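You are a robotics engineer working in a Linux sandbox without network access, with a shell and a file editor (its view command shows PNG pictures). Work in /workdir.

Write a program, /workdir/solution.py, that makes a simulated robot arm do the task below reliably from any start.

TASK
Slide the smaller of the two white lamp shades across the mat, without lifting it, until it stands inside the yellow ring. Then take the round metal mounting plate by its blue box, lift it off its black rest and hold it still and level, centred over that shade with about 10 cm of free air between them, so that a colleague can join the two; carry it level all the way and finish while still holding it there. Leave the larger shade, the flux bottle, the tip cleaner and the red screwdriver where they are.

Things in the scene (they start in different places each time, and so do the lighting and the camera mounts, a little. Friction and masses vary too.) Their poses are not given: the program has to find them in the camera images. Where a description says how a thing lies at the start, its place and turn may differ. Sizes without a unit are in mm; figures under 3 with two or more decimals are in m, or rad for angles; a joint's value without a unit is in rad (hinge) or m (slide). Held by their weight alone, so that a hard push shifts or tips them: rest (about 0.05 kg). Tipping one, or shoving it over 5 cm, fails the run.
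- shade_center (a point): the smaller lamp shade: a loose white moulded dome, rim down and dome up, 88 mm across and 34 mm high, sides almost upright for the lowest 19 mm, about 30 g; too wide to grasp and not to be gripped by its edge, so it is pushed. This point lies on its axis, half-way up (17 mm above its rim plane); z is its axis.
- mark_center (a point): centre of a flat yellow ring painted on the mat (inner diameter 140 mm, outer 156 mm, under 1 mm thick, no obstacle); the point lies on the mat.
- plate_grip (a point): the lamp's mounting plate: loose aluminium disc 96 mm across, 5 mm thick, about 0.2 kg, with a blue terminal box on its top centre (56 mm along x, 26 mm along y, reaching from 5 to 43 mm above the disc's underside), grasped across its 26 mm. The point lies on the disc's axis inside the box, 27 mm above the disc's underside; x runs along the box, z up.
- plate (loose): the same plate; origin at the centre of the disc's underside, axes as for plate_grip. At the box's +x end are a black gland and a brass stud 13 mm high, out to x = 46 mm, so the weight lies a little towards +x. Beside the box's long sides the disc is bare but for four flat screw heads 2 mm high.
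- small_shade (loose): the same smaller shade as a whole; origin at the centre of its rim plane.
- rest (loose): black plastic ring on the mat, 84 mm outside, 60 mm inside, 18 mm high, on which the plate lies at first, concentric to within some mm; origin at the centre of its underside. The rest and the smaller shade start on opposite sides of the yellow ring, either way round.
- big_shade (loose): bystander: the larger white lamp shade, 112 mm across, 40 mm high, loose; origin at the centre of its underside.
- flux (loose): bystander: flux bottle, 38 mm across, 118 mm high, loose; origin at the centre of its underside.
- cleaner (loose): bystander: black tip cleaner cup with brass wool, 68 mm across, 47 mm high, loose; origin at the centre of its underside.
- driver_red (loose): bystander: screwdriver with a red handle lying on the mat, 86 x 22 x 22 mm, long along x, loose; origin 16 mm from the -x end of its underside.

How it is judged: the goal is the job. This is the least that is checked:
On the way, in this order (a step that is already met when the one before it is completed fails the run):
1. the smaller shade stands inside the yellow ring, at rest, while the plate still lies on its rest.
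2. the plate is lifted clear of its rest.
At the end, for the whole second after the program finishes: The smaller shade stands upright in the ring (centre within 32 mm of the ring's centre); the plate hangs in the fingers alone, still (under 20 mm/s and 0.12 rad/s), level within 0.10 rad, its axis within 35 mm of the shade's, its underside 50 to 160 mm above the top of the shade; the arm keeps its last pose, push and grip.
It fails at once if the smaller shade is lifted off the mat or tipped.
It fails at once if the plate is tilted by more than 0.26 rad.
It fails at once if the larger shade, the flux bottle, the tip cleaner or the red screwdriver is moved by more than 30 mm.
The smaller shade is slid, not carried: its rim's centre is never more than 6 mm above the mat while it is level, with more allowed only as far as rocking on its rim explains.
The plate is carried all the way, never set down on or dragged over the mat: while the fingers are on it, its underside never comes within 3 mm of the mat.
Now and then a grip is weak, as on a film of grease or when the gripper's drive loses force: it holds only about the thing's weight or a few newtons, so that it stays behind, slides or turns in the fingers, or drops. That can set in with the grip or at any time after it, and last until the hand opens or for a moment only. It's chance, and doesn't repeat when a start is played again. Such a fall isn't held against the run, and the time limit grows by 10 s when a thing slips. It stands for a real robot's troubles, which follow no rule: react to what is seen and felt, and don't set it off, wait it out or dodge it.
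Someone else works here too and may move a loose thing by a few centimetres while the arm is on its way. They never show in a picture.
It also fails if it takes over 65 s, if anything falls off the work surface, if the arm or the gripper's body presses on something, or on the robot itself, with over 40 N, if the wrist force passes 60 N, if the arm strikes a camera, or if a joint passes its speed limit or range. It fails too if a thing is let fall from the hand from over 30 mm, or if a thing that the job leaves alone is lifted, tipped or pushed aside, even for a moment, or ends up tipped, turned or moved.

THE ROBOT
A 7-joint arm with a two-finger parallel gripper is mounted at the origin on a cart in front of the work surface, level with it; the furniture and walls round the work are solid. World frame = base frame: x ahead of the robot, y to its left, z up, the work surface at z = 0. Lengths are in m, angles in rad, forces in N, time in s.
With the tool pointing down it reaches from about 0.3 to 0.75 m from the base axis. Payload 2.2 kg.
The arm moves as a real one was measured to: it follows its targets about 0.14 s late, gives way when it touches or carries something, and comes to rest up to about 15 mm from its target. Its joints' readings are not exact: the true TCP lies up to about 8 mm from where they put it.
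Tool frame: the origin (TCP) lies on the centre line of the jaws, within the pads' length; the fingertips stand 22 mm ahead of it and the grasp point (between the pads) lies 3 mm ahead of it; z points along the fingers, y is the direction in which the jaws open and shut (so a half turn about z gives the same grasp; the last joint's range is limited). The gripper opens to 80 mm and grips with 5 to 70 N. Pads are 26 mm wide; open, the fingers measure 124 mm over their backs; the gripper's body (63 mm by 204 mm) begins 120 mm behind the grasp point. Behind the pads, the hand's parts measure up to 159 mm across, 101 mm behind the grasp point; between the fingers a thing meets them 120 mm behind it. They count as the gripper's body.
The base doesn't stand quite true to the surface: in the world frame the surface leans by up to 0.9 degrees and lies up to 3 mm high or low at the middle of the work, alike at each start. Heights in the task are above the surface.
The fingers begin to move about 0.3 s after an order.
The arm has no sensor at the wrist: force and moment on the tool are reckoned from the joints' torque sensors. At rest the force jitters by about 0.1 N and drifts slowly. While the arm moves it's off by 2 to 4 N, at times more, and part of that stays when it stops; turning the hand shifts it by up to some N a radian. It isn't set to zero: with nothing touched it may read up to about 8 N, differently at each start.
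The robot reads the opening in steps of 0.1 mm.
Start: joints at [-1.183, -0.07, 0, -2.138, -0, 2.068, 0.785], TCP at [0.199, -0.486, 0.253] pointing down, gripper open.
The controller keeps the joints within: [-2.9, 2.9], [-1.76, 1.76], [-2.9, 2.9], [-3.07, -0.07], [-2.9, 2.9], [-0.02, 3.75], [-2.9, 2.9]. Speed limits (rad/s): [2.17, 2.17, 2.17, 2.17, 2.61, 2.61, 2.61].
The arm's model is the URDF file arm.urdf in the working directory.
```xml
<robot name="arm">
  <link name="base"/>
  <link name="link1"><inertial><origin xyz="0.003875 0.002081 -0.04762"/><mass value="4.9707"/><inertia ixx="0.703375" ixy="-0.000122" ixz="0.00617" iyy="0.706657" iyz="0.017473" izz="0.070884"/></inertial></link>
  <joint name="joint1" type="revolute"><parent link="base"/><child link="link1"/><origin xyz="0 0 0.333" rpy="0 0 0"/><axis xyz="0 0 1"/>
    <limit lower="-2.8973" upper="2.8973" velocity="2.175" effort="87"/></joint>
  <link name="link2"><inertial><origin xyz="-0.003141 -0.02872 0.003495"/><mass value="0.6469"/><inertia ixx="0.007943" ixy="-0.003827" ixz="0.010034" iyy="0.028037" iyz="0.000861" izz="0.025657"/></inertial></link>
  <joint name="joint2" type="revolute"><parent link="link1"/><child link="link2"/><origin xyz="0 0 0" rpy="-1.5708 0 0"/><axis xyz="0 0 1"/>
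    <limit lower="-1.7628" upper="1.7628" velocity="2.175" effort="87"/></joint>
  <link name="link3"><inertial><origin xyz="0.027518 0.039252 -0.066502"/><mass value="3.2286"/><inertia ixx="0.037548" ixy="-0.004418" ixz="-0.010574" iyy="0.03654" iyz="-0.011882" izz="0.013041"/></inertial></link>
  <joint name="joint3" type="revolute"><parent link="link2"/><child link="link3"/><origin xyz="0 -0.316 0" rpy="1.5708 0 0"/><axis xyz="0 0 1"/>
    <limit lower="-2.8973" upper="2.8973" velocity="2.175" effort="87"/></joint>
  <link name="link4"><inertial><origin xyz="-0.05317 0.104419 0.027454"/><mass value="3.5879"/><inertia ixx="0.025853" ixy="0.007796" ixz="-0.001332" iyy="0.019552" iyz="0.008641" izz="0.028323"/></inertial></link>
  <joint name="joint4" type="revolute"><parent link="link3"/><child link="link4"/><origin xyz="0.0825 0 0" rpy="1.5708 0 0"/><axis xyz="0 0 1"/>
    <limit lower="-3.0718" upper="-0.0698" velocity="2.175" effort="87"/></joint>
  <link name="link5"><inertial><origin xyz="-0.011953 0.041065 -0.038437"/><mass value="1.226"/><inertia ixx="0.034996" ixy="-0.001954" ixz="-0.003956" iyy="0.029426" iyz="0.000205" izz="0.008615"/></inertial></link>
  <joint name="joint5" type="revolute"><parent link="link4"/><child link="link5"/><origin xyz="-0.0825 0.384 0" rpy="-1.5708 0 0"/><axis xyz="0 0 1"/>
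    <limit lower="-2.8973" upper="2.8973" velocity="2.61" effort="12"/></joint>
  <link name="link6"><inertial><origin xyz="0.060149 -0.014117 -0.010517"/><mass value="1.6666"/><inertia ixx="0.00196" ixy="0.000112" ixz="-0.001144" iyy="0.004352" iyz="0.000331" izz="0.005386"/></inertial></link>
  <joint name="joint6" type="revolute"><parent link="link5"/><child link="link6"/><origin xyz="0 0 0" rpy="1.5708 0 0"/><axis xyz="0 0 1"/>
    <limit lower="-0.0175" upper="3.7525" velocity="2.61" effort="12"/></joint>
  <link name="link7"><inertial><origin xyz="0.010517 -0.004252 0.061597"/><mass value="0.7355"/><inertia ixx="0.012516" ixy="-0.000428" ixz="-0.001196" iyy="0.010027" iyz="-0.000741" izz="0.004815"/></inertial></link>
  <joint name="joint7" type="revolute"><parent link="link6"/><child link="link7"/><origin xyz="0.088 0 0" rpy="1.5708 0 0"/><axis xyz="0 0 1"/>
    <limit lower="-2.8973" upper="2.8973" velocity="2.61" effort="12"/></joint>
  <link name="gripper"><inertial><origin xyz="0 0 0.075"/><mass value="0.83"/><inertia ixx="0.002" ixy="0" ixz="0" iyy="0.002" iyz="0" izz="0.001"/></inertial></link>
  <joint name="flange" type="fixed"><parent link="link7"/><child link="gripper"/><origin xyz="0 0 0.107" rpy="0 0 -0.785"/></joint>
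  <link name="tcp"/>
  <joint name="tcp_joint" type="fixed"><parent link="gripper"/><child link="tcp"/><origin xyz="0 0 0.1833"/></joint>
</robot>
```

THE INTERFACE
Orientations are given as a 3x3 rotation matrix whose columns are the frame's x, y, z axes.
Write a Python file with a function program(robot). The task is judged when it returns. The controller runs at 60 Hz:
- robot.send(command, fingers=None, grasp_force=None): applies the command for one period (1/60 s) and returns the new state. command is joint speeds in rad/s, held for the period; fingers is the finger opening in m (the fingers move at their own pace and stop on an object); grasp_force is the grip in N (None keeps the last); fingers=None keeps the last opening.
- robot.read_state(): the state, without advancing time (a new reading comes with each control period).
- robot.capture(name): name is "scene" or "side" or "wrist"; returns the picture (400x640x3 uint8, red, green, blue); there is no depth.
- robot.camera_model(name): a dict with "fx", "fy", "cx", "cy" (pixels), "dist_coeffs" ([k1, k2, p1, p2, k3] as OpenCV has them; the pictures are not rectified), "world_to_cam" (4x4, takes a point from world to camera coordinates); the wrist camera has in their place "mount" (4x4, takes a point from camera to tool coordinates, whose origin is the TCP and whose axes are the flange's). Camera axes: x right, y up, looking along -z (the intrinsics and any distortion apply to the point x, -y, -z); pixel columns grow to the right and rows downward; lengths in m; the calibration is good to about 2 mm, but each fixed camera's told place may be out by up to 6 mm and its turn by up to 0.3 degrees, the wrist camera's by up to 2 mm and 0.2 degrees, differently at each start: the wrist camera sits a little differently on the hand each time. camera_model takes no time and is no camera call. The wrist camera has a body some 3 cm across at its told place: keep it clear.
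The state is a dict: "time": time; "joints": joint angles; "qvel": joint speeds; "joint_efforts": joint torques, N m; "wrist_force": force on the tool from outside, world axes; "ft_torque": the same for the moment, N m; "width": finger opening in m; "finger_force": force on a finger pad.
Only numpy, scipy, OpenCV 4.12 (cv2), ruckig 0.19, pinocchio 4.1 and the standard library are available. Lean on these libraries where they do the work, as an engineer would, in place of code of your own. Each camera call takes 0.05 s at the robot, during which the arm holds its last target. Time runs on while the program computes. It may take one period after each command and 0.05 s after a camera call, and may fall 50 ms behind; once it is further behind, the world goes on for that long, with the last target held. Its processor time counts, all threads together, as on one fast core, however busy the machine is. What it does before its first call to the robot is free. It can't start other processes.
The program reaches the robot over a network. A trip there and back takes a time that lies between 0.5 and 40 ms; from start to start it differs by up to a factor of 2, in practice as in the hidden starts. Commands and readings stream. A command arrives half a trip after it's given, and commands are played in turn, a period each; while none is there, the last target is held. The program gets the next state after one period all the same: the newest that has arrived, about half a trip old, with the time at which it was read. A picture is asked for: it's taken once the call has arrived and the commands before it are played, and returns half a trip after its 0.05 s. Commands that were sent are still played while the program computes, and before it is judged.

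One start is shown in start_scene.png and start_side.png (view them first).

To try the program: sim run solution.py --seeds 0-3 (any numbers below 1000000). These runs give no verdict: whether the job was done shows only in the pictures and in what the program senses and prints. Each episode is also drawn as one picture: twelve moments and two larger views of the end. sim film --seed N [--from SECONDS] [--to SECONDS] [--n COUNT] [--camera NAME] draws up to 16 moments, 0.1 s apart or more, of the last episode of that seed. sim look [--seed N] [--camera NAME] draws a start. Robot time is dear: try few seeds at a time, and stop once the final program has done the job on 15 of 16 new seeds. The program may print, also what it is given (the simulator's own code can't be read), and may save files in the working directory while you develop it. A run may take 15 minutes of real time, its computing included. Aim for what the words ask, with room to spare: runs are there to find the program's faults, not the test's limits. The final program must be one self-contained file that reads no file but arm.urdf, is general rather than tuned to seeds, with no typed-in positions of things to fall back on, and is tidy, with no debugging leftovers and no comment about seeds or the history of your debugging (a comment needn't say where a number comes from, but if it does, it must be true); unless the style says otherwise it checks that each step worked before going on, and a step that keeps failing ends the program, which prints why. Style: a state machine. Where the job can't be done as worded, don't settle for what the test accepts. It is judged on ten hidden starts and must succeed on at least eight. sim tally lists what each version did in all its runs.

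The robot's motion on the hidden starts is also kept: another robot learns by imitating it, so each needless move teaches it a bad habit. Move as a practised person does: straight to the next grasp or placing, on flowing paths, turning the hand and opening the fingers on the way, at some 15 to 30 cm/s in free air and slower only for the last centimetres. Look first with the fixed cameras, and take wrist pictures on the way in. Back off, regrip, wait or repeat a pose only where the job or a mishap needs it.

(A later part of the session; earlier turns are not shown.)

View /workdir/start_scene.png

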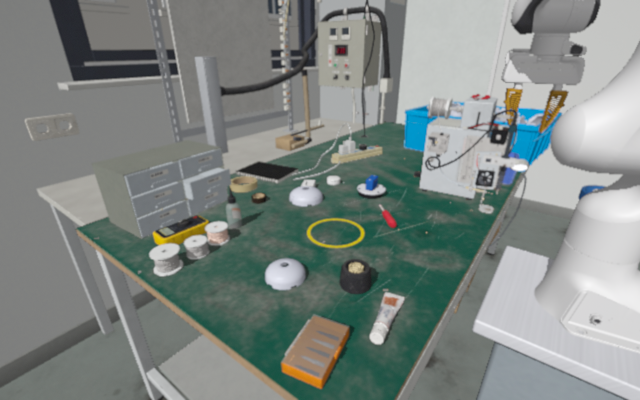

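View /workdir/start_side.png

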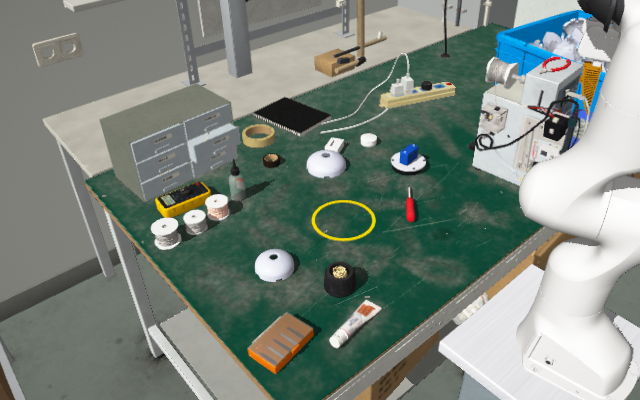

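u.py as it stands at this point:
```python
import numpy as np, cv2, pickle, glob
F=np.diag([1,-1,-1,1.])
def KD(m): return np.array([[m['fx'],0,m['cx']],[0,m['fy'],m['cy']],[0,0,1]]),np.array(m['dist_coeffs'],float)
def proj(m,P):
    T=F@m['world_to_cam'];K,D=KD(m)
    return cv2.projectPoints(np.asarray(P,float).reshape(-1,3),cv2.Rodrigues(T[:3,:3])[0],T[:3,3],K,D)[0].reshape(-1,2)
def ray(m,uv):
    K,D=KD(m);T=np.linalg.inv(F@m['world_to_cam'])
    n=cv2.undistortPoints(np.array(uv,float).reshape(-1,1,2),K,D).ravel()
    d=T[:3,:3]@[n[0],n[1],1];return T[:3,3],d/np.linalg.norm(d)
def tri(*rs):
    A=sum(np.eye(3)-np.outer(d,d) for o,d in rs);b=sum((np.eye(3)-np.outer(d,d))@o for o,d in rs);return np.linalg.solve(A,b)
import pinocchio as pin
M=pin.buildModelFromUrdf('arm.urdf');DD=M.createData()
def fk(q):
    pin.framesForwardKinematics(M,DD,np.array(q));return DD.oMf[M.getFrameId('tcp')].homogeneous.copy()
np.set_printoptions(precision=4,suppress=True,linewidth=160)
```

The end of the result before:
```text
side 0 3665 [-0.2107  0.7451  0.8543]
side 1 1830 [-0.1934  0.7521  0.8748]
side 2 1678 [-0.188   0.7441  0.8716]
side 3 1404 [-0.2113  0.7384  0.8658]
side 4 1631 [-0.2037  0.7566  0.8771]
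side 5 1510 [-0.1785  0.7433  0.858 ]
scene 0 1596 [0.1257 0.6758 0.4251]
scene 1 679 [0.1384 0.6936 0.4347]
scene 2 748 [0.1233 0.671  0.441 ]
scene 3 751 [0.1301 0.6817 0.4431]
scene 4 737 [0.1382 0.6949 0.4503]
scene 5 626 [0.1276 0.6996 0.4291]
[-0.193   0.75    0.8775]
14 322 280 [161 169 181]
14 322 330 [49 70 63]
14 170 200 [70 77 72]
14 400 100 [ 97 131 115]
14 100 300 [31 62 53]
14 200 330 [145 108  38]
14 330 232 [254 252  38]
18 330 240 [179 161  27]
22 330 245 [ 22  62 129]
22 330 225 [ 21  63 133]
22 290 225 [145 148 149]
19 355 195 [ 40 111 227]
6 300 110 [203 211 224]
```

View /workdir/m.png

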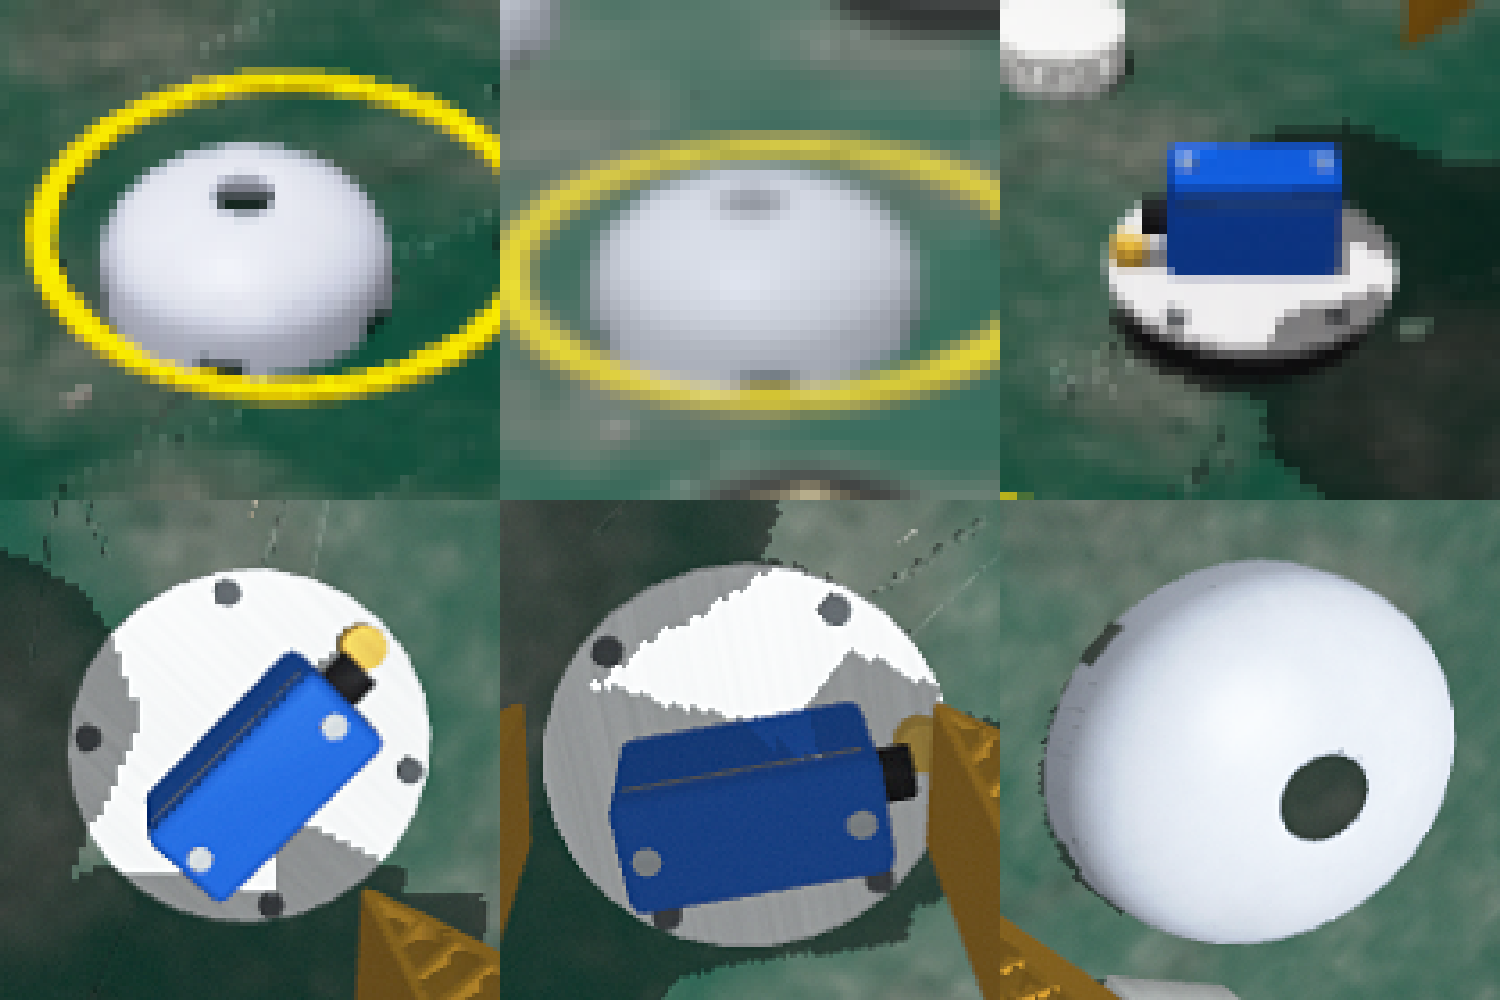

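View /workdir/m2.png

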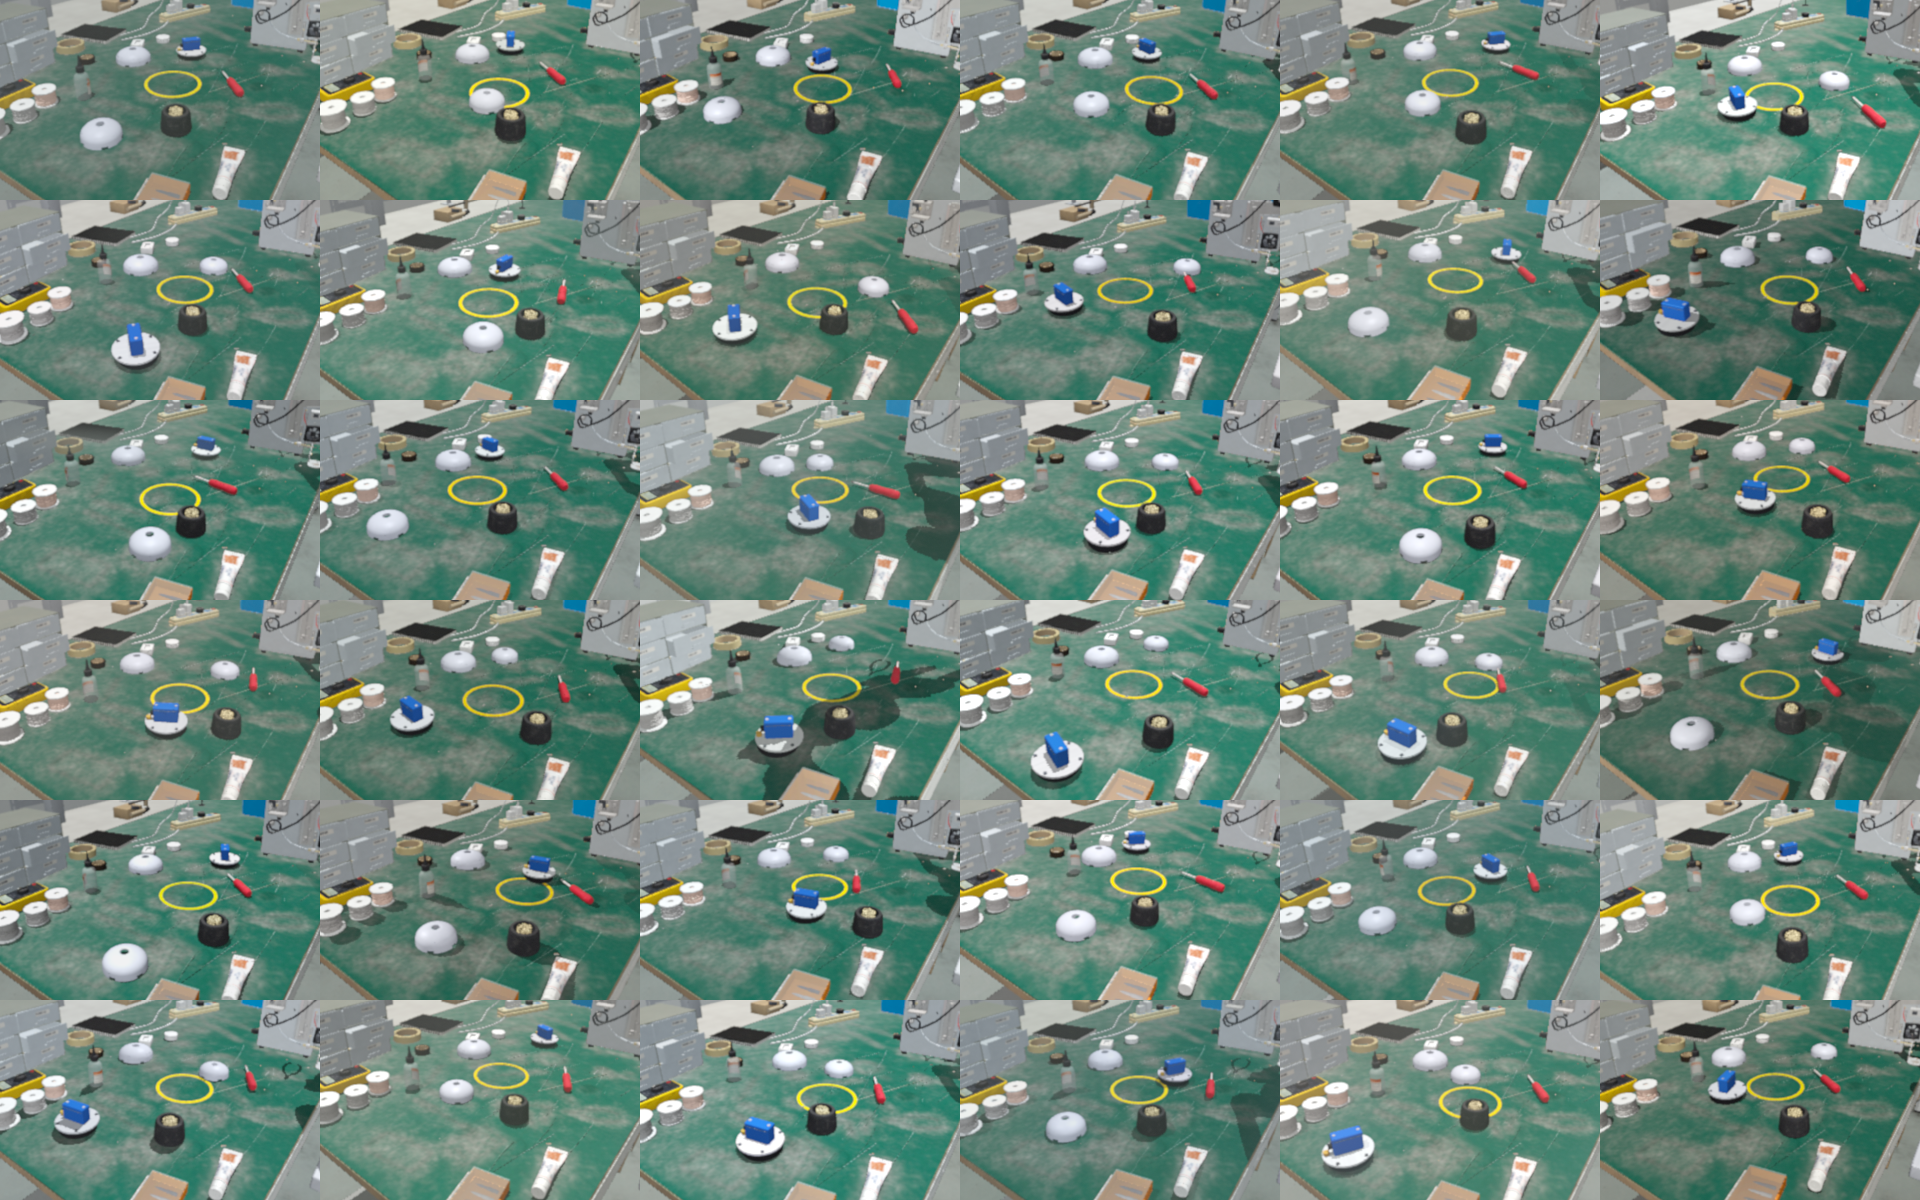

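```bash
cd /workdir; cat > part_head.py <<'E'
"""Slide the small lamp shade into the yellow ring, then hold the mounting plate over it.

Things are found by fitting their known outlines to the pictures: first in the fixed
cameras, then in the wrist camera on the way in. The half-open fingers push the shade
like a fork. The job itself is the state machine in class Job.
"""
from dataclasses import dataclass

import cv2
import numpy as np
import pinocchio as pin
from scipy.interpolate import BSpline
from scipy.optimize import least_squares

cv2.setNumThreads(1)

E
cat > part_vis.py <<'E'
# ------------------------------------------------------------------ things (m, rad)

RING_INNER, RING_OUTER = 0.070, 0.078
SHADE_RADIUS, SHADE_HEIGHT = 0.044, 0.034
DISC_RADIUS = 0.048
REST_HEIGHT = 0.018
STUD = np.array([0.040, 0.0, 0.013])
WORK_CENTRE, WORK_HALF_SIZE = np.array([0.55, 0.0, 0.0]), (0.25, 0.42)  # the arm's reach


def lathe(*profile):
    """Points on a solid of revolution, from (radius, height) pairs."""
    a = np.linspace(0, 2 * np.pi, 48, endpoint=False)
    return np.vstack([np.c_[r * np.cos(a), r * np.sin(a), np.full_like(a, z)] for r, z in profile])


SHADE = lathe((SHADE_RADIUS, 0), (0.0438, 0.008), (0.0425, 0.014), (0.040, 0.019),
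              (0.035, 0.025), (0.027, 0.030), (0.018, 0.033), (0.009, SHADE_HEIGHT))
BIG_SHADE = SHADE * [112 / 88, 112 / 88, 40 / 34]
CLEANER = lathe((0.034, 0), (0.030, 0.047))
DISC = lathe((DISC_RADIUS, 0), (DISC_RADIUS, 0.005))
BOX = np.array([(sx * x, sy * y, z) for sx in (-1, 1) for sy in (-1, 1) for z in (0.005, 0.043)
                for x, y in ((0.028, 0.0115), (0.0265, 0.013))])


# ------------------------------------------------------------------ seeing

def white(c):
    green = c[..., 1] - (c[..., 0] + c[..., 2]) / 2
    return np.maximum(np.minimum(c[..., 0], c[..., 2]) - np.maximum(green, 0), 0)


def blue(c):
    return np.maximum(c[..., 2] - np.maximum(c[..., 0], c[..., 1]), 0)


def yellow(c):
    return np.maximum(np.minimum(c[..., 0], c[..., 1]) - c[..., 2], 0)


def red(c):
    return np.maximum(c[..., 0] - c[..., 1] - c[..., 2], 0)


def black(c):
    return np.maximum(70 - 2 * c[..., 1] + c[..., 0], 0)


def finger_coloured(c):
    return (c[..., 0] > 1.2 * c[..., 1]) & (c[..., 1] > 1.4 * c[..., 2]) & (c[..., 0] > 50)


# A thing is a list of convex parts, each with the colour that tells it from its surroundings.
RING_PARTS = [(lathe((RING_OUTER, 0)), yellow), (lathe((RING_INNER, 0)), lambda c: -yellow(c))]
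SHADE_PARTS = [(SHADE, white)]
PLATE_PARTS = [(BOX, blue), (DISC, white)]


def placed(points, pose):
    """Model points at pose = (x, y, z, yaw, pitch)."""
    return points @ pin.rpy.rpyToMatrix(0.0, pose[4], pose[3]).T + pose[:3]


@dataclass
class Sighting:
    pose: np.ndarray  # x, y, z, yaw, pitch
    match: float      # share of the visible outline that lies on an edge of the picture
    visible: float    # share of the outline that is in view

    @property
    def good(self):
        return self.match > 0.65 and self.visible > 0.3


class View:
    """One picture and the camera pose it was taken from."""

    def __init__(self, image, model, world_to_cam):
        self.image = image.astype(np.float32)
        self.matrix = np.array([[model["fx"], 0, model["cx"]], [0, model["fy"], model["cy"]], [0, 0, 1]])
        self.distortion = np.asarray(model["dist_coeffs"], float)
        extrinsic = np.diag([1.0, -1.0, -1.0]) @ np.asarray(world_to_cam)[:3]
        self.rotation, self.shift = extrinsic[:, :3].copy(), extrinsic[:, 3].copy()
        self.rvec = cv2.Rodrigues(self.rotation)[0]
        self.eye = -self.rotation.T @ self.shift

    def project(self, points):
        return cv2.projectPoints(points, self.rvec, self.shift, self.matrix, self.distortion)[0][:, 0]

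    def sample(self, pixels):
        """Colours at a grid of pixels, and which of them are in view and clear of the fingers."""
        colours = cv2.remap(self.image, pixels.astype(np.float32), None, cv2.INTER_LINEAR,
                            borderValue=(-1e4,) * 3)
        return np.maximum(colours, 0), (colours[..., 0] >= 0) & ~finger_coloured(colours)

    def plan_view(self, corner, size, cell):
        """The picture laid onto the level plane through corner: columns run along x, rows along y."""
        to_camera = np.c_[self.rotation[:, :2] * cell, self.rotation @ corner + self.shift]
        pixels, _ = cv2.initUndistortRectifyMap(self.matrix, self.distortion, np.linalg.inv(to_camera),
                                                np.eye(3), tuple(int(s / cell) for s in size), cv2.CV_32FC2)
        return self.sample(pixels)

    def search(self, points, colour, centre, half_size, count=1, hollow=False):
        """The places round centre where the shape stands out best, as (position, contrast)."""
        cell, pad = 0.003, 40
        level = centre[2] + points[:, 2].mean()
        corner = np.r_[centre[:2] - half_size - pad * cell, level]
        colours, clear = self.plan_view(corner, 2 * (centre - corner)[:2], cell)
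        rays = points + centre - self.eye
        shadow = self.eye + rays * (level - self.eye[2]) / rays[:, 2:]
        hull = cv2.convexHull(np.rint((shadow - centre)[:, :2] / cell + pad).astype(np.int32))
        inside = cv2.drawContours(np.zeros((2 * pad + 1,) * 2, np.float32), [hull], 0, 1, 2 if hollow else -1)
        border = cv2.dilate(inside, np.ones((7, 7))) - inside
        clear = clear.astype(np.float32)
        value = colour(colours) * clear

        def mean(mask):
            area = cv2.matchTemplate(clear, mask, cv2.TM_CCORR)
            return cv2.matchTemplate(value, mask, cv2.TM_CCORR) / np.maximum(area, 0.25 * mask.sum())

        contrast = mean(inside) - mean(border)
        for _ in range(count):
            _, best, _, spot = cv2.minMaxLoc(contrast)
            yield np.r_[corner[:2] + (np.array(spot) + pad) * cell, centre[2]], best
            cv2.circle(contrast, spot, 12, -1e3, -1)

    def outline_edges(self, points, colour, pose, reach):
        """Points round a part's outline, their normals, the edge nearest each, and which are usable."""
        pixels = self.project(placed(points, pose))
        hull = cv2.convexHull(pixels.astype(np.float32), returnPoints=False)[:, 0]
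        hull = np.r_[hull, hull[0]]
        sides = np.diff(pixels[hull], axis=0)
        lengths = np.linalg.norm(sides, axis=1)
        ends = np.r_[0, np.cumsum(lengths)]
        stations = (np.arange(60) + 0.5) / 60 * ends[-1]
        side = np.searchsorted(ends, stations) - 1
        normals = sides[side, ::-1] * [1, -1] / lengths[side, None]
        outline = np.column_stack([np.interp(stations, ends, axis) for axis in points[hull].T])
        centres = self.project(placed(outline, pose))
        offsets = np.arange(-reach - 1, reach + 1.1, 0.5)
        colours, clear = self.sample(centres[:, None] + normals[:, None] * offsets[:, None])
        if colour is white:
            clear &= blue(colours) < 35  # the box hides part of the disc's edge
        profile = colour(colours)
        drop = profile[:, :-4] - profile[:, 4:]
        offsets = offsets[2:-2]
        peak = drop.argmax(axis=1)
        weight = np.maximum(drop, 1e-3) ** 2 * (np.abs(offsets - offsets[peak, None]) <= 1.5)
        found = (weight * offsets).sum(axis=1) / weight.sum(axis=1)
        return outline, normals, centres + normals * found[:, None], clear.all(axis=1), drop.max(axis=1) > 15

    def fit(self, parts, guess, spread, reaches=(8, 4, 2.5)):
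        """Fit a thing's outline to the picture. spread says how far each entry of the guessed
        pose may be out (0 keeps it); reaches are the edge search widths in pixels."""
        guess, spread = np.asarray(guess, float), np.asarray(spread, float)
        basis = np.diag(spread)[:, spread > 0]
        change = np.zeros(basis.shape[1])
        for reach in reaches:
            found = [self.outline_edges(*part, guess + basis @ change, reach) for part in parts]
            outline, normals, edges, clear, sharp = (np.concatenate(a) for a in zip(*found))
            used = clear & sharp
            if used.sum() < 10:
                return Sighting(guess, 0.0, clear.mean())

            def misfit(x):
                gap = self.project(placed(outline[used], guess + basis @ x)) - edges[used]
                return np.r_[(gap * normals[used]).sum(axis=1), x]

            result = least_squares(misfit, change, loss="cauchy", f_scale=reach / 4, max_nfev=6)
            change = result.x
        close = np.abs(result.fun[:used.sum()]) < 1.2
        return Sighting(guess + basis @ change, close.sum() / clear.sum(), clear.mean())


def first_good(sightings):
    return next((s.pose for s in sightings if s.good), None)


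def find_ring(view, centre, half_size, height_spread=0.0):
    spots = view.search(lathe(((RING_INNER + RING_OUTER) / 2, 0)), yellow, centre, half_size, 2, hollow=True)
    return first_good(view.fit(RING_PARTS, np.r_[spot, 0, 0], (0.02, 0.02, height_spread, 0, 0), (5, 3, 2))
                      for spot, _ in spots)


def find_shade(view, centre, half_size, height_spread=0.0, shape=SHADE):
    def bare(sighting):  # the plate's disc is much the same size, but carries the box
        top = view.project(placed(lathe((0.010, 0.040)), sighting.pose))
        return blue(view.sample(top[None])[0]).mean() < 30

    spots = view.search(shape, white, centre, half_size, 2 if np.max(half_size) < 0.15 else 8)
    fits = (view.fit([(shape, white)], np.r_[spot, 0, 0], (0.02, 0.02, height_spread, 0, 0)) for spot, _ in spots)
    return first_good(filter(bare, fits))


def find_plate(view, centre, half_size, height_spread=0.0):
    """The plate's pose, its x axis pointing to the brass stud."""
    for spot, contrast in view.search(lathe((0.022, 0.005), (0.022, 0.043)), blue, centre, half_size, 2):
        if contrast < 15:
            break
        turns = [view.fit(PLATE_PARTS[:1], np.r_[spot, yaw, 0], (0.02, 0.02, 0, 1, 0), (10, 4))
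                 for yaw in np.arange(4) * np.pi / 4]
        guess = max(turns, key=lambda s: s.match).pose
        sighting = view.fit(PLATE_PARTS, guess, (0.02, 0.02, height_spread, 0.5, 0), (6, 4, 2.5))
        if sighting.good:
            ends = view.project(placed(np.array([STUD, STUD * [-1, 1, 1]]), sighting.pose))
            sighting.pose[3] += np.pi * yellow(view.sample(ends[None])[0]).argmax()
            return sighting.pose
    return None


E
cat part_head.py part_vis.py > vis.py; cat > tv.py <<'E'
from u import *; from vis import *; import time,sys
L=pickle.load(open('d/looks.pkl','rb'));R={}
for s in L:
    o={}
    for n in('side','scene'):
        im,m=L[s][n];v=View(im,m,m['world_to_cam']);t=time.time()
        o[n]=[find_ring(v,WORK_CENTRE,WORK_HALF_SIZE),find_shade(v,WORK_CENTRE,WORK_HALF_SIZE),find_plate(v,WORK_CENTRE+[0,0,.018],WORK_HALF_SIZE),find_shade(v,WORK_CENTRE,WORK_HALF_SIZE,shape=BIG_SHADE),next(v.search(CLEANER,black,WORK_CENTRE,WORK_HALF_SIZE))[0]]
        t=time.time()-t
    R[s]=o
    print(s,*[None if a is None else a[:2].round(3) for a in o['side']],[None if o[n][2] is None else round(float(o[n][2][3]%6.283),2) for n in o],'|',*[None if a is None or b is None else ((a-b)[:2]*1e3).round() for a,b in zip(*o.values())],'%.2f'%t)
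pickle.dump(R,open('d/R.pkl','wb'))
d=pickle.load(open('d/survey.pkl','rb'));m=d['m']['wrist'];r,sh,pl=R[0]['side'][:3]
for i,(n,im,a,b,k) in enumerate(d['pics']):
    if n!='wrist':continue
    for st in(a,b):
        v=View(im,m,np.linalg.inv(fk(st['joints'])@m['mount']));t=time.time()
        o=[find_ring(v,r[:3],.04,.02),find_shade(v,(sh if i<12 else r)[:3],.07,.02)];t1=time.time();o+=[find_plate(v,pl[:3],.07,.02)]
        print(i,fk(st['joints'])[:3,3],*[None if x is None else x[:4] for x in o],'%.3f %.3f'%(t1-t,time.time()-t1))
E
OMP_NUM_THREADS=1 python3 tv.py
```

```text
0 [0.542 0.024] [0.543 0.302] [ 0.594 -0.169] [ 0.734 -0.046] [ 0.36  -0.021] [0.84, 0.54] | [-4. 13.] [-6. 12.] [-3. 14.] [-5. 13.] [-24.  21.] 0.07
1 [0.532 0.085] [0.524 0.152] [ 0.66  -0.174] [ 0.727 -0.053] [ 0.441 -0.054] [2.13, 2.08] | [-5. 15.] [-6. 14.] [-2. 11.] [-6. 13.] [ 3. 21.] 0.08
2 [0.513 0.026] [0.64  0.265] [ 0.581 -0.075] [ 0.74 -0.04] [ 0.345 -0.114] [1.44, 1.43] | [-5. 15.] [-7. 12.] [-3. 13.] [-7. 13.] [-15.  21.] 0.07
3 [0.499 0.02 ] [0.573 0.191] [ 0.628 -0.145] [ 0.737 -0.018] [ 0.366 -0.06 ] [2.84, 5.87] | [-4. 15.] [-6. 14.] [-3. 13.] [-7. 13.] [-12.  12.] 0.07
4 [0.566 0.046] [0.553 0.186] [ 0.569 -0.235] [ 0.752 -0.056] [ 0.402 -0.096] [0.67, 0.44] | [-5. 15.] [-6. 13.] [-3. 13.] [-7. 13.] [ 6. -9.] 0.07
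5 [0.556 0.072] [ 0.453 -0.082] [0.583 0.192] [ 0.731 -0.02 ] [0.3   0.036] [2.54, 5.6] | [-5. 13.] [-3. 15.] [-5. 12.] [-6. 14.] [ 0. 12.] 0.07
6 [0.534 0.03 ] [ 0.523 -0.124] [0.478 0.318] [ 0.717 -0.009] [ 0.381 -0.072] [5.57, 2.32] | [-4. 13.] [-4. 15.] [-4. 11.] [-6. 12.] [-21. -18.] 0.07
7 [0.542 0.08 ] [0.454 0.224] [ 0.596 -0.083] [ 0.744 -0.024] [ 0.387 -0.048] [1.5, 1.67] | [-5. 13.] [-5. 14.] [-4. 14.] [-7. 13.] [-18.   0.] 0.07
8 [0.518 0.088] [ 0.432 -0.066] [0.581 0.314] [ 0.735 -0.025] [0.3   0.045] [2.51, 5.56] | [-5. 14.] [-2. 15.] [-5. 11.] [-6. 13.] [-3.  0.] 0.08
9 [0.561 0.026] [ 0.469 -0.198] [0.636 0.193] [ 0.741 -0.045] [ 0.399 -0.093] [2.79, 5.85] | [-4. 13.] [-3. 16.] [-6. 12.] [-8. 15.] [-33.  -9.] 0.07
10 [0.567 0.019] [0.585 0.321] [ 0.529 -0.213] [ 0.743 -0.057] [ 0.396 -0.123] [2.08, 2.01] | [-6. 15.] [-7. 12.] [-2. 13.] [-6. 14.] [-18.  15.] 0.07
11 [0.502 0.044] [ 0.534 -0.189] [0.612 0.336] [ 0.732 -0.01 ] [ 0.363 -0.069] [0.27, 0.27] | [-5. 15.] [-4. 16.] [-6. 11.] [-6. 12.] [-12.  15.] 0.08
12 [0.512 0.084] [0.446 0.268] [ 0.559 -0.217] [ 0.751 -0.048] [ 0.399 -0.006] [6.13, 5.97] | [-5. 14.] [-5. 13.] [-3. 14.] [-8. 16.] [-3.  0.] 0.09
13 [0.56  0.076] [0.617 0.33 ] [ 0.658 -0.132] [ 0.713 -0.011] [ 0.378 -0.081] [5.97, 5.86] | [-5. 13.] [-8. 12.] [-3. 13.] [-6. 13.] [-15. -12.] 0.07
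14 [0.558 0.032] [ 0.646 -0.1  ] [0.487 0.184] [ 0.738 -0.   ] [ 0.396 -0.03 ] [2.56, 2.52] | [-5. 14.] [-5. 14.] [-4. 12.] [-7. 12.] [-12.  21.] 0.07
15 [0.547 0.072] [ 0.556 -0.151] [0.461 0.262] [ 0.719 -0.03 ] [ 0.393 -0.054] [5.96, 5.9] | [-5. 14.] [-4. 16.] [-4. 12.] [-5. 14.] [-6.  6.] 0.07
16 [0.537 0.038] [0.454 0.275] [ 0.571 -0.256] [ 0.716 -0.039] [ 0.417 -0.084] [0.59, 0.51] | [-4. 14.] [-6. 12.] [-2. 13.] [-6. 14.] [ 0. 24.] 0.07
17 [0.559 0.015] [ 0.617 -0.199] [0.536 0.166] [ 0.738 -0.068] [ 0.426 -0.069] [0.38, 0.48] | [-5. 16.] [-5. 15.] [-5. 12.] [-6. 13.] [-3.  0.] 0.08
18 [0.524 0.064] [ 0.487 -0.133] [0.477 0.195] [ 0.739 -0.023] [ 0.387 -0.105] [0.57, 0.53] | [-5. 14.] [-4. 16.] [-5. 13.] [-6. 13.] [-18.   3.] 0.08
19 None [ 0.639 -0.149] [0.611 0.278] [ 0.728 -0.022] [ 0.396 -0.027] [6.05, 6.0] | None [-5. 15.] [-6. 11.] [-6. 13.] [30. 21.] 0.07
20 [0.513 0.041] [ 0.642 -0.226] [0.472 0.303] [ 0.707 -0.045] [ 0.372 -0.084] [0.64, 0.67] | [-6. 14.] [-3. 14.] [-5. 12.] [-5. 13.] [-24.  -3.] 0.08
21 [0.554 0.054] [ 0.641 -0.203] [0.487 0.396] [ 0.715 -0.002] [ 0.402 -0.021] [5.87, 5.84] | [-5. 13.] [-5. 16.] [-5. 10.] [-8. 14.] [ 0. -6.] 0.07
22 [0.521 0.017] [ 0.548 -0.124] [0.48  0.337] [ 0.713 -0.042] [ 0.429 -0.006] [0.02, 6.26] | [-4. 13.] [-5. 16.] [-5. 11.] [-6. 14.] [-30.   0.] 0.07
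23 [0.547 0.057] [0.546 0.332] [ 0.495 -0.177] [ 0.74  -0.023] [ 0.399 -0.012] [2.95, 6.08] | [-5. 14.] [-7. 11.] [-3. 13.] [-6. 13.] [3. 9.] 0.07
24 [0.518 0.036] [0.47  0.341] [ 0.532 -0.211] [ 0.722 -0.04 ] [ 0.387 -0.063] [2.12, 2.0] | [-4. 14.] [-6. 12.] [-2. 14.] [-8. 14.] [-12.   9.] 0.08
25 None [0.535 0.303] [ 0.516 -0.099] [ 0.745 -0.048] [ 0.351 -0.054] [0.28, 0.38] | None [-6. 12.] [-2. 13.] [-6. 14.] [  0. -15.] 0.07
26 [0.531 0.021] [ 0.599 -0.191] [0.483 0.158] [ 0.749 -0.043] [ 0.423 -0.021] [0.28, 0.38] | [-5. 15.] [-4. 16.] [-4. 13.] [-5. 13.] [9. 3.] 0.08
27 [0.547 0.028] [0.537 0.294] [ 0.673 -0.156] [ 0.72  -0.013] [ 0.369 -0.051] [0.83, 0.57] | [-5. 14.] [-7. 12.] [-4. 12.] [-7. 14.] [-9. 18.] 0.07
28 [0.559 0.079] [0.606 0.291] [ 0.5   -0.056] [ 0.732 -0.024] [ 0.375 -0.051] [2.66, 5.73] | [-5. 14.] [-7. 12.] [-3. 14.] [-7. 13.] [15. 30.] 0.07
29 [0.496 0.044] [0.548 0.165] [ 0.622 -0.169] [ 0.728 -0.065] [ 0.351 -0.066] [0.9, 0.54] | [-4. 14.] [-6. 13.] [-3. 12.] [-5. 13.] [6. 3.] 0.08
30 [0.511 0.038] [ 0.485 -0.08 ] [0.605 0.329] [ 0.743 -0.032] [ 0.351 -0.078] [0.11, 0.08] | [-4. 13.] [-3. 15.] [-6. 11.] [-6. 13.] [-6.  6.] 0.07
31 [0.563 0.006] [0.587 0.166] [ 0.587 -0.286] [ 0.724 -0.067] [ 0.369 -0.051] [2.69, 2.58] | [-4. 14.] [-7. 14.] [-2. 13.] [-7. 15.] [-33.  -9.] 0.07
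32 [0.505 0.051] [ 0.557 -0.103] [0.51  0.298] [ 0.715 -0.063] [ 0.405 -0.021] [0.17, 0.07] | [-4. 13.] [-5. 16.] [-5. 12.] [-7. 17.] [27. 21.] 0.08
33 [0.527 0.05 ] [0.557 0.296] [ 0.474 -0.053] [ 0.709 -0.031] [ 0.354 -0.039] [0.85, 1.15] | [-4. 12.] [-7. 12.] [-4. 14.] [-5. 13.] [ 0. 12.] 0.07
34 [0.492 0.077] [ 0.572 -0.025] [0.57  0.389] [ 0.714 -0.04 ] [ 0.342 -0.054] [1.13, 1.06] | [-4. 14.] [-5. 15.] [-7. 11.] [-5. 14.] [-30. -12.] 0.07
35 [0.519 0.04 ] [ 0.502 -0.239] [0.593 0.153] [ 0.735 -0.027] [ 0.378 -0.039] [1.9, 1.93] | [-4. 14.] [-3. 15.] [-4. 12.] [-6. 12.] [-15.   6.] 0.08
36 [0.506 0.035] [0.526 0.238] [ 0.474 -0.253] [ 0.733 -0.048] [ 0.393 -0.036] [2.19, 5.3] | [-4. 14.] [-6. 13.] [-1. 13.] [-4. 14.] [30.  6.] 0.07
37 [0.548 0.059] [0.543 0.144] [ 0.523 -0.129] [ 0.742 -0.064] [ 0.336 -0.081] [2.39, 5.49] | [-5. 14.] [-6. 13.] [-3. 14.] [-6. 13.] [ 0. -9.] 0.08
38 [0.53  0.022] [ 0.569 -0.069] [0.558 0.158] [ 0.726 -0.053] [ 0.426 -0.036] [6.05, 5.94] | [-4. 15.] [-6. 16.] [-5. 13.] [-7. 14.] [-18.   9.] 0.07
39 [0.532 0.048] [ 0.643 -0.137] [0.469 0.393] [ 0.754 -0.012] [ 0.402 -0.057] [0.51, 0.66] | [-4. 14.] [-5. 14.] [-5. 11.] [-6. 11.] [-30.  -6.] 0.07
40 [0.55  0.062] [ 0.494 -0.119] [0.489 0.246] [ 0.744 -0.012] [ 0.372 -0.081] [2.27, 5.39] | [-5. 13.] [-4. 15.] [-5. 12.] [-7. 12.] [ 0. 30.] 0.08
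41 [0.567 0.068] [ 0.518 -0.197] [0.593 0.344] [ 0.712 -0.015] [ 0.393 -0.024] [0.92, 0.94] | [-5. 14.] [-4. 16.] [-6. 11.] [-4. 13.] [-33.  12.] 0.07
42 [0.553 0.039] [0.59  0.343] [ 0.495 -0.125] [ 0.709 -0.01 ] [ 0.36  -0.039] [6.16, 5.99] | [-5. 14.] [-8. 12.] [-2. 14.] [-8. 13.] [-42.  -3.] 0.08
43 [0.543 0.004] [0.509 0.223] [ 0.468 -0.148] [ 0.752 -0.009] [ 0.402 -0.003] [2.23, 2.19] | [-4. 12.] [-5. 13.] [-2. 14.] [-7. 12.] [-3. 42.] 0.07
44 [0.502 0.022] [0.522 0.193] [ 0.548 -0.085] [ 0.751 -0.03 ] [ 0.408 -0.093] [1.11, 1.34] | [-3. 13.] [-5. 13.] [-4. 13.] [-6. 13.] [-15.   9.] 0.08
45 [0.537 0.047] [ 0.56  -0.223] [0.481 0.168] [ 0.749 -0.023] [ 0.405 -0.072] [1.02, 1.05] | [-5. 14.] [-4. 15.] [-4. 12.] [-6. 12.] [-15.   3.] 0.08
46 [0.563 0.007] [0.508 0.245] [ 0.497 -0.155] [ 0.713 -0.04 ] [ 0.384 -0.012] [1.73, 1.75] | [-4. 14.] [-5. 13.] [-2. 14.] [-5. 14.] [-15.   9.] 0.08
47 [0.551 0.067] [0.617 0.345] [ 0.651 -0.201] [ 0.742 -0.005] [ 0.402 -0.06 ] [2.3, 5.37] | [-5. 13.] [-8. 12.] [-2. 12.] [-6. 13.] [ 6. -9.] 0.07
48 [0.523 0.053] [ 0.613 -0.154] [0.472 0.246] [ 0.742 -0.015] [ 0.432 -0.075] [3.23, 6.26] | [-4. 14.] [-5. 16.] [-5. 12.] [-7. 13.] [21. -6.] 0.10
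49 [0.521 0.052] [0.588 0.211] [ 0.523 -0.218] [ 0.715 -0.012] [ 0.366 -0.081] [2.19, 5.22] | [-4. 14.] [-7. 14.] [-2. 14.] [-5. 14.] [ 12. -12.] 0.07
50 [0.506 0.054] [ 0.637 -0.266] [0.548 0.37 ] [ 0.727 -0.038] [ 0.381 -0.057] [2.21, 2.2] | [-4. 13.] [-4. 13.] [-6. 11.] [-6. 12.] [-3. 24.] 0.08
51 [0.566 0.028] [ 0.504 -0.256] [0.479 0.135] [ 0.727 -0.003] [ 0.435 -0.081] [5.43, 2.17] | [-6. 15.] [-3. 15.] [-3. 13.] [-7. 13.] [33.  6.] 0.08
52 [0.541 0.051] [0.472 0.24 ] [ 0.544 -0.139] [ 0.727 -0.013] [ 0.384 -0.033] [6.27, 6.17] | [-5. 13.] [-5. 12.] [-3. 11.] [-6. 13.] [-9.  9.] 0.08
53 [0.493 0.063] [ 0.603 -0.105] [0.517 0.263] [ 0.741 -0.062] [ 0.426 -0.084] [0.65, 0.7] | [-4. 14.] [-4. 14.] [-5. 12.] [-6. 13.] [ -9. -12.] 0.08
54 [0.51  0.046] [ 0.519 -0.157] [0.455 0.346] [ 0.753 -0.053] [ 0.342 -0.138] [1.29, 1.48] | [-4. 14.] [-4. 16.] [-5. 12.] [-7. 14.] [-6.  3.] 0.08
55 [0.558 0.077] [ 0.556 -0.265] [0.546 0.39 ] [0.731 0.   ] [ 0.414 -0.096] [0.58, 0.7] | [-6. 14.] [-4. 16.] [-7. 11.] [-8. 13.] [-18. -18.] 0.08
56 [0.549 0.001] [0.58  0.256] [ 0.503 -0.105] [ 0.717 -0.047] [0.399 0.018] [5.89, 5.87] | [-4. 12.] [-7. 12.] [-2. 13.] [-5. 13.] [-21.  33.] 0.07
57 [0.546 0.042] [ 0.656 -0.149] [0.459 0.284] [ 0.719 -0.028] [ 0.411 -0.126] [1.84, 1.87] | [-5. 13.] [-5. 14.] [-4. 11.] [-5. 13.] [-18.  15.] 0.07
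58 [0.517 0.078] [ 0.604 -0.2  ] [0.572 0.324] [ 0.751 -0.035] [ 0.423 -0.093] [1.26, 1.3] | [-5. 14.] [-4. 15.] [-6. 11.] [-5. 13.] [0. 6.] 0.08
59 [0.538 0.074] [ 0.516 -0.205] [0.458 0.12 ] [ 0.712 -0.043] [ 0.444 -0.081] [2.13, 5.24] | [-5. 14.] [-3. 16.] [-3. 13.] [-6. 13.] [ 3. -9.] 0.08
0 [ 0.5357 -0.0293  0.2958] [0.5549 0.0041 0.0043 0.    ] None [ 0.6066 -0.1976  0.0126  0.8811] 0.016 0.031
0 [ 0.5357 -0.0293  0.2958] [0.5549 0.0041 0.0043 0.    ] None [ 0.6066 -0.1976  0.0126  0.881 ] 0.015 0.031
1 [ 0.5412 -0.0341  0.254 ] [0.5547 0.0049 0.006  0.    ] None [ 0.6067 -0.1988  0.0114  0.8834] 0.015 0.030
1 [ 0.5413 -0.0352  0.2427] [ 0.5546  0.0039 -0.0053  0.    ] None [ 0.6066 -0.1995  0.0005  0.8822] 0.015 0.030
2 [ 0.5403 -0.0459  0.1475] [0.5543 0.0063 0.0038 0.    ] None [ 0.6066 -0.1968  0.0128  0.9054] 0.014 0.031
2 [ 0.5403 -0.0459  0.1475] [0.5543 0.0063 0.0038 0.    ] None [ 0.6066 -0.1968  0.0128  0.9058] 0.014 0.030
3 [ 0.5405 -0.0425  0.1475] [0.5544 0.0058 0.0038 0.    ] None [ 0.6066 -0.1982  0.0117  0.8977] 0.014 0.030
3 [ 0.5409 -0.0383  0.1475] [0.5544 0.0103 0.0039 0.    ] None [ 0.6079 -0.1935  0.0117  0.9038] 0.014 0.030
4 [ 0.5421 -0.0096  0.1475] [0.5546 0.0052 0.0042 0.    ] None [ 0.6066 -0.1905  0.0239  0.8125] 0.015 0.032
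4 [0.5422 0.0015 0.1475] [0.5547 0.0163 0.0042 0.    ] None [ 0.6068 -0.1795  0.0237  0.8127] 0.014 0.032
5 [0.5337 0.1267 0.1498] [0.5554 0.0062 0.0057 0.    ] [0.5565 0.2867 0.0005 0.    ] None 0.022 0.003
5 [0.5335 0.1407 0.1503] [0.5557 0.0203 0.0061 0.    ] [0.5566 0.3008 0.0011 0.    ] None 0.021 0.004
6 [0.5374 0.2183 0.1476] [0.5558 0.0088 0.0056 0.    ] [0.5573 0.2885 0.0012 0.    ] None 0.021 0.003
6 [0.5374 0.2183 0.1476] [0.5558 0.0088 0.0056 0.    ] [0.5573 0.2885 0.0012 0.    ] None 0.020 0.003
7 [0.533  0.2636 0.1314] [0.5559 0.0077 0.0061 0.    ] [0.5572 0.287  0.0031 0.    ] None 0.020 0.004
7 [0.5325 0.2735 0.1275] [0.5556 0.0177 0.0023 0.    ] [ 0.5567  0.297  -0.0008  0.    ] None 0.020 0.003
8 [0.5371 0.3669 0.0879] None [0.5569 0.2894 0.0047 0.    ] None 0.015 0.003
8 [0.5371 0.3669 0.0879] None [0.5569 0.2894 0.0047 0.    ] None 0.015 0.003
11 [0.5366 0.3667 0.0381] None [0.5563 0.2891 0.0038 0.    ] None 0.015 0.003
11 [0.5366 0.3667 0.0381] None [0.5563 0.2891 0.0038 0.    ] None 0.016 0.003
12 [0.5484 0.2499 0.031 ] None None None 0.009 0.004
12 [0.5484 0.2414 0.0309] None None None 0.009 0.003
13 [0.547  0.1269 0.0315] None [0.5466 0.0787 0.0037 0.    ] None 0.014 0.003
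13 [0.5468 0.1208 0.0315] None [0.5465 0.0727 0.0037 0.    ] None 0.014 0.003
14 [0.5457 0.0825 0.032 ] None [0.5454 0.0344 0.0036 0.    ] None 0.022 0.003
14 [0.5457 0.0825 0.032 ] None [0.5454 0.0344 0.0036 0.    ] None 0.022 0.003
17 [0.5469 0.0978 0.0411] [0.5548 0.009  0.0044 0.    ] [0.5455 0.0341 0.0033 0.    ] None 0.021 0.003
17 [0.5467 0.0996 0.0439] [0.5547 0.0108 0.0072 0.    ] [0.5453 0.036  0.0061 0.    ] None 0.023 0.003
18 [0.5441 0.1066 0.0731] [0.555  0.0089 0.0042 0.    ] [0.5458 0.034  0.003  0.    ] None 0.022 0.004
18 [0.5439 0.107  0.0802] [0.5548 0.0093 0.0113 0.    ] [0.5455 0.0345 0.0102 0.    ] None 0.022 0.003
19 [ 0.5775 -0.1979  0.1571] [0.5536 0.0049 0.0039 0.    ] None [ 0.6049 -0.1919  0.0179  0.7925] 0.020 0.033
19 [ 0.5775 -0.1979  0.1571] [0.5537 0.0049 0.004  0.    ] None [ 0.6049 -0.1919  0.0179  0.7931] 0.019 0.032
22 [ 0.5848 -0.1706  0.1103] [0.5541 0.0063 0.0017 0.    ] None [ 0.6061 -0.1909  0.018   0.7611] 0.022 0.029
22 [ 0.5848 -0.1706  0.1103] [0.5541 0.0063 0.0017 0.    ] None [ 0.6062 -0.1909  0.018   0.761 ] 0.022 0.028
```

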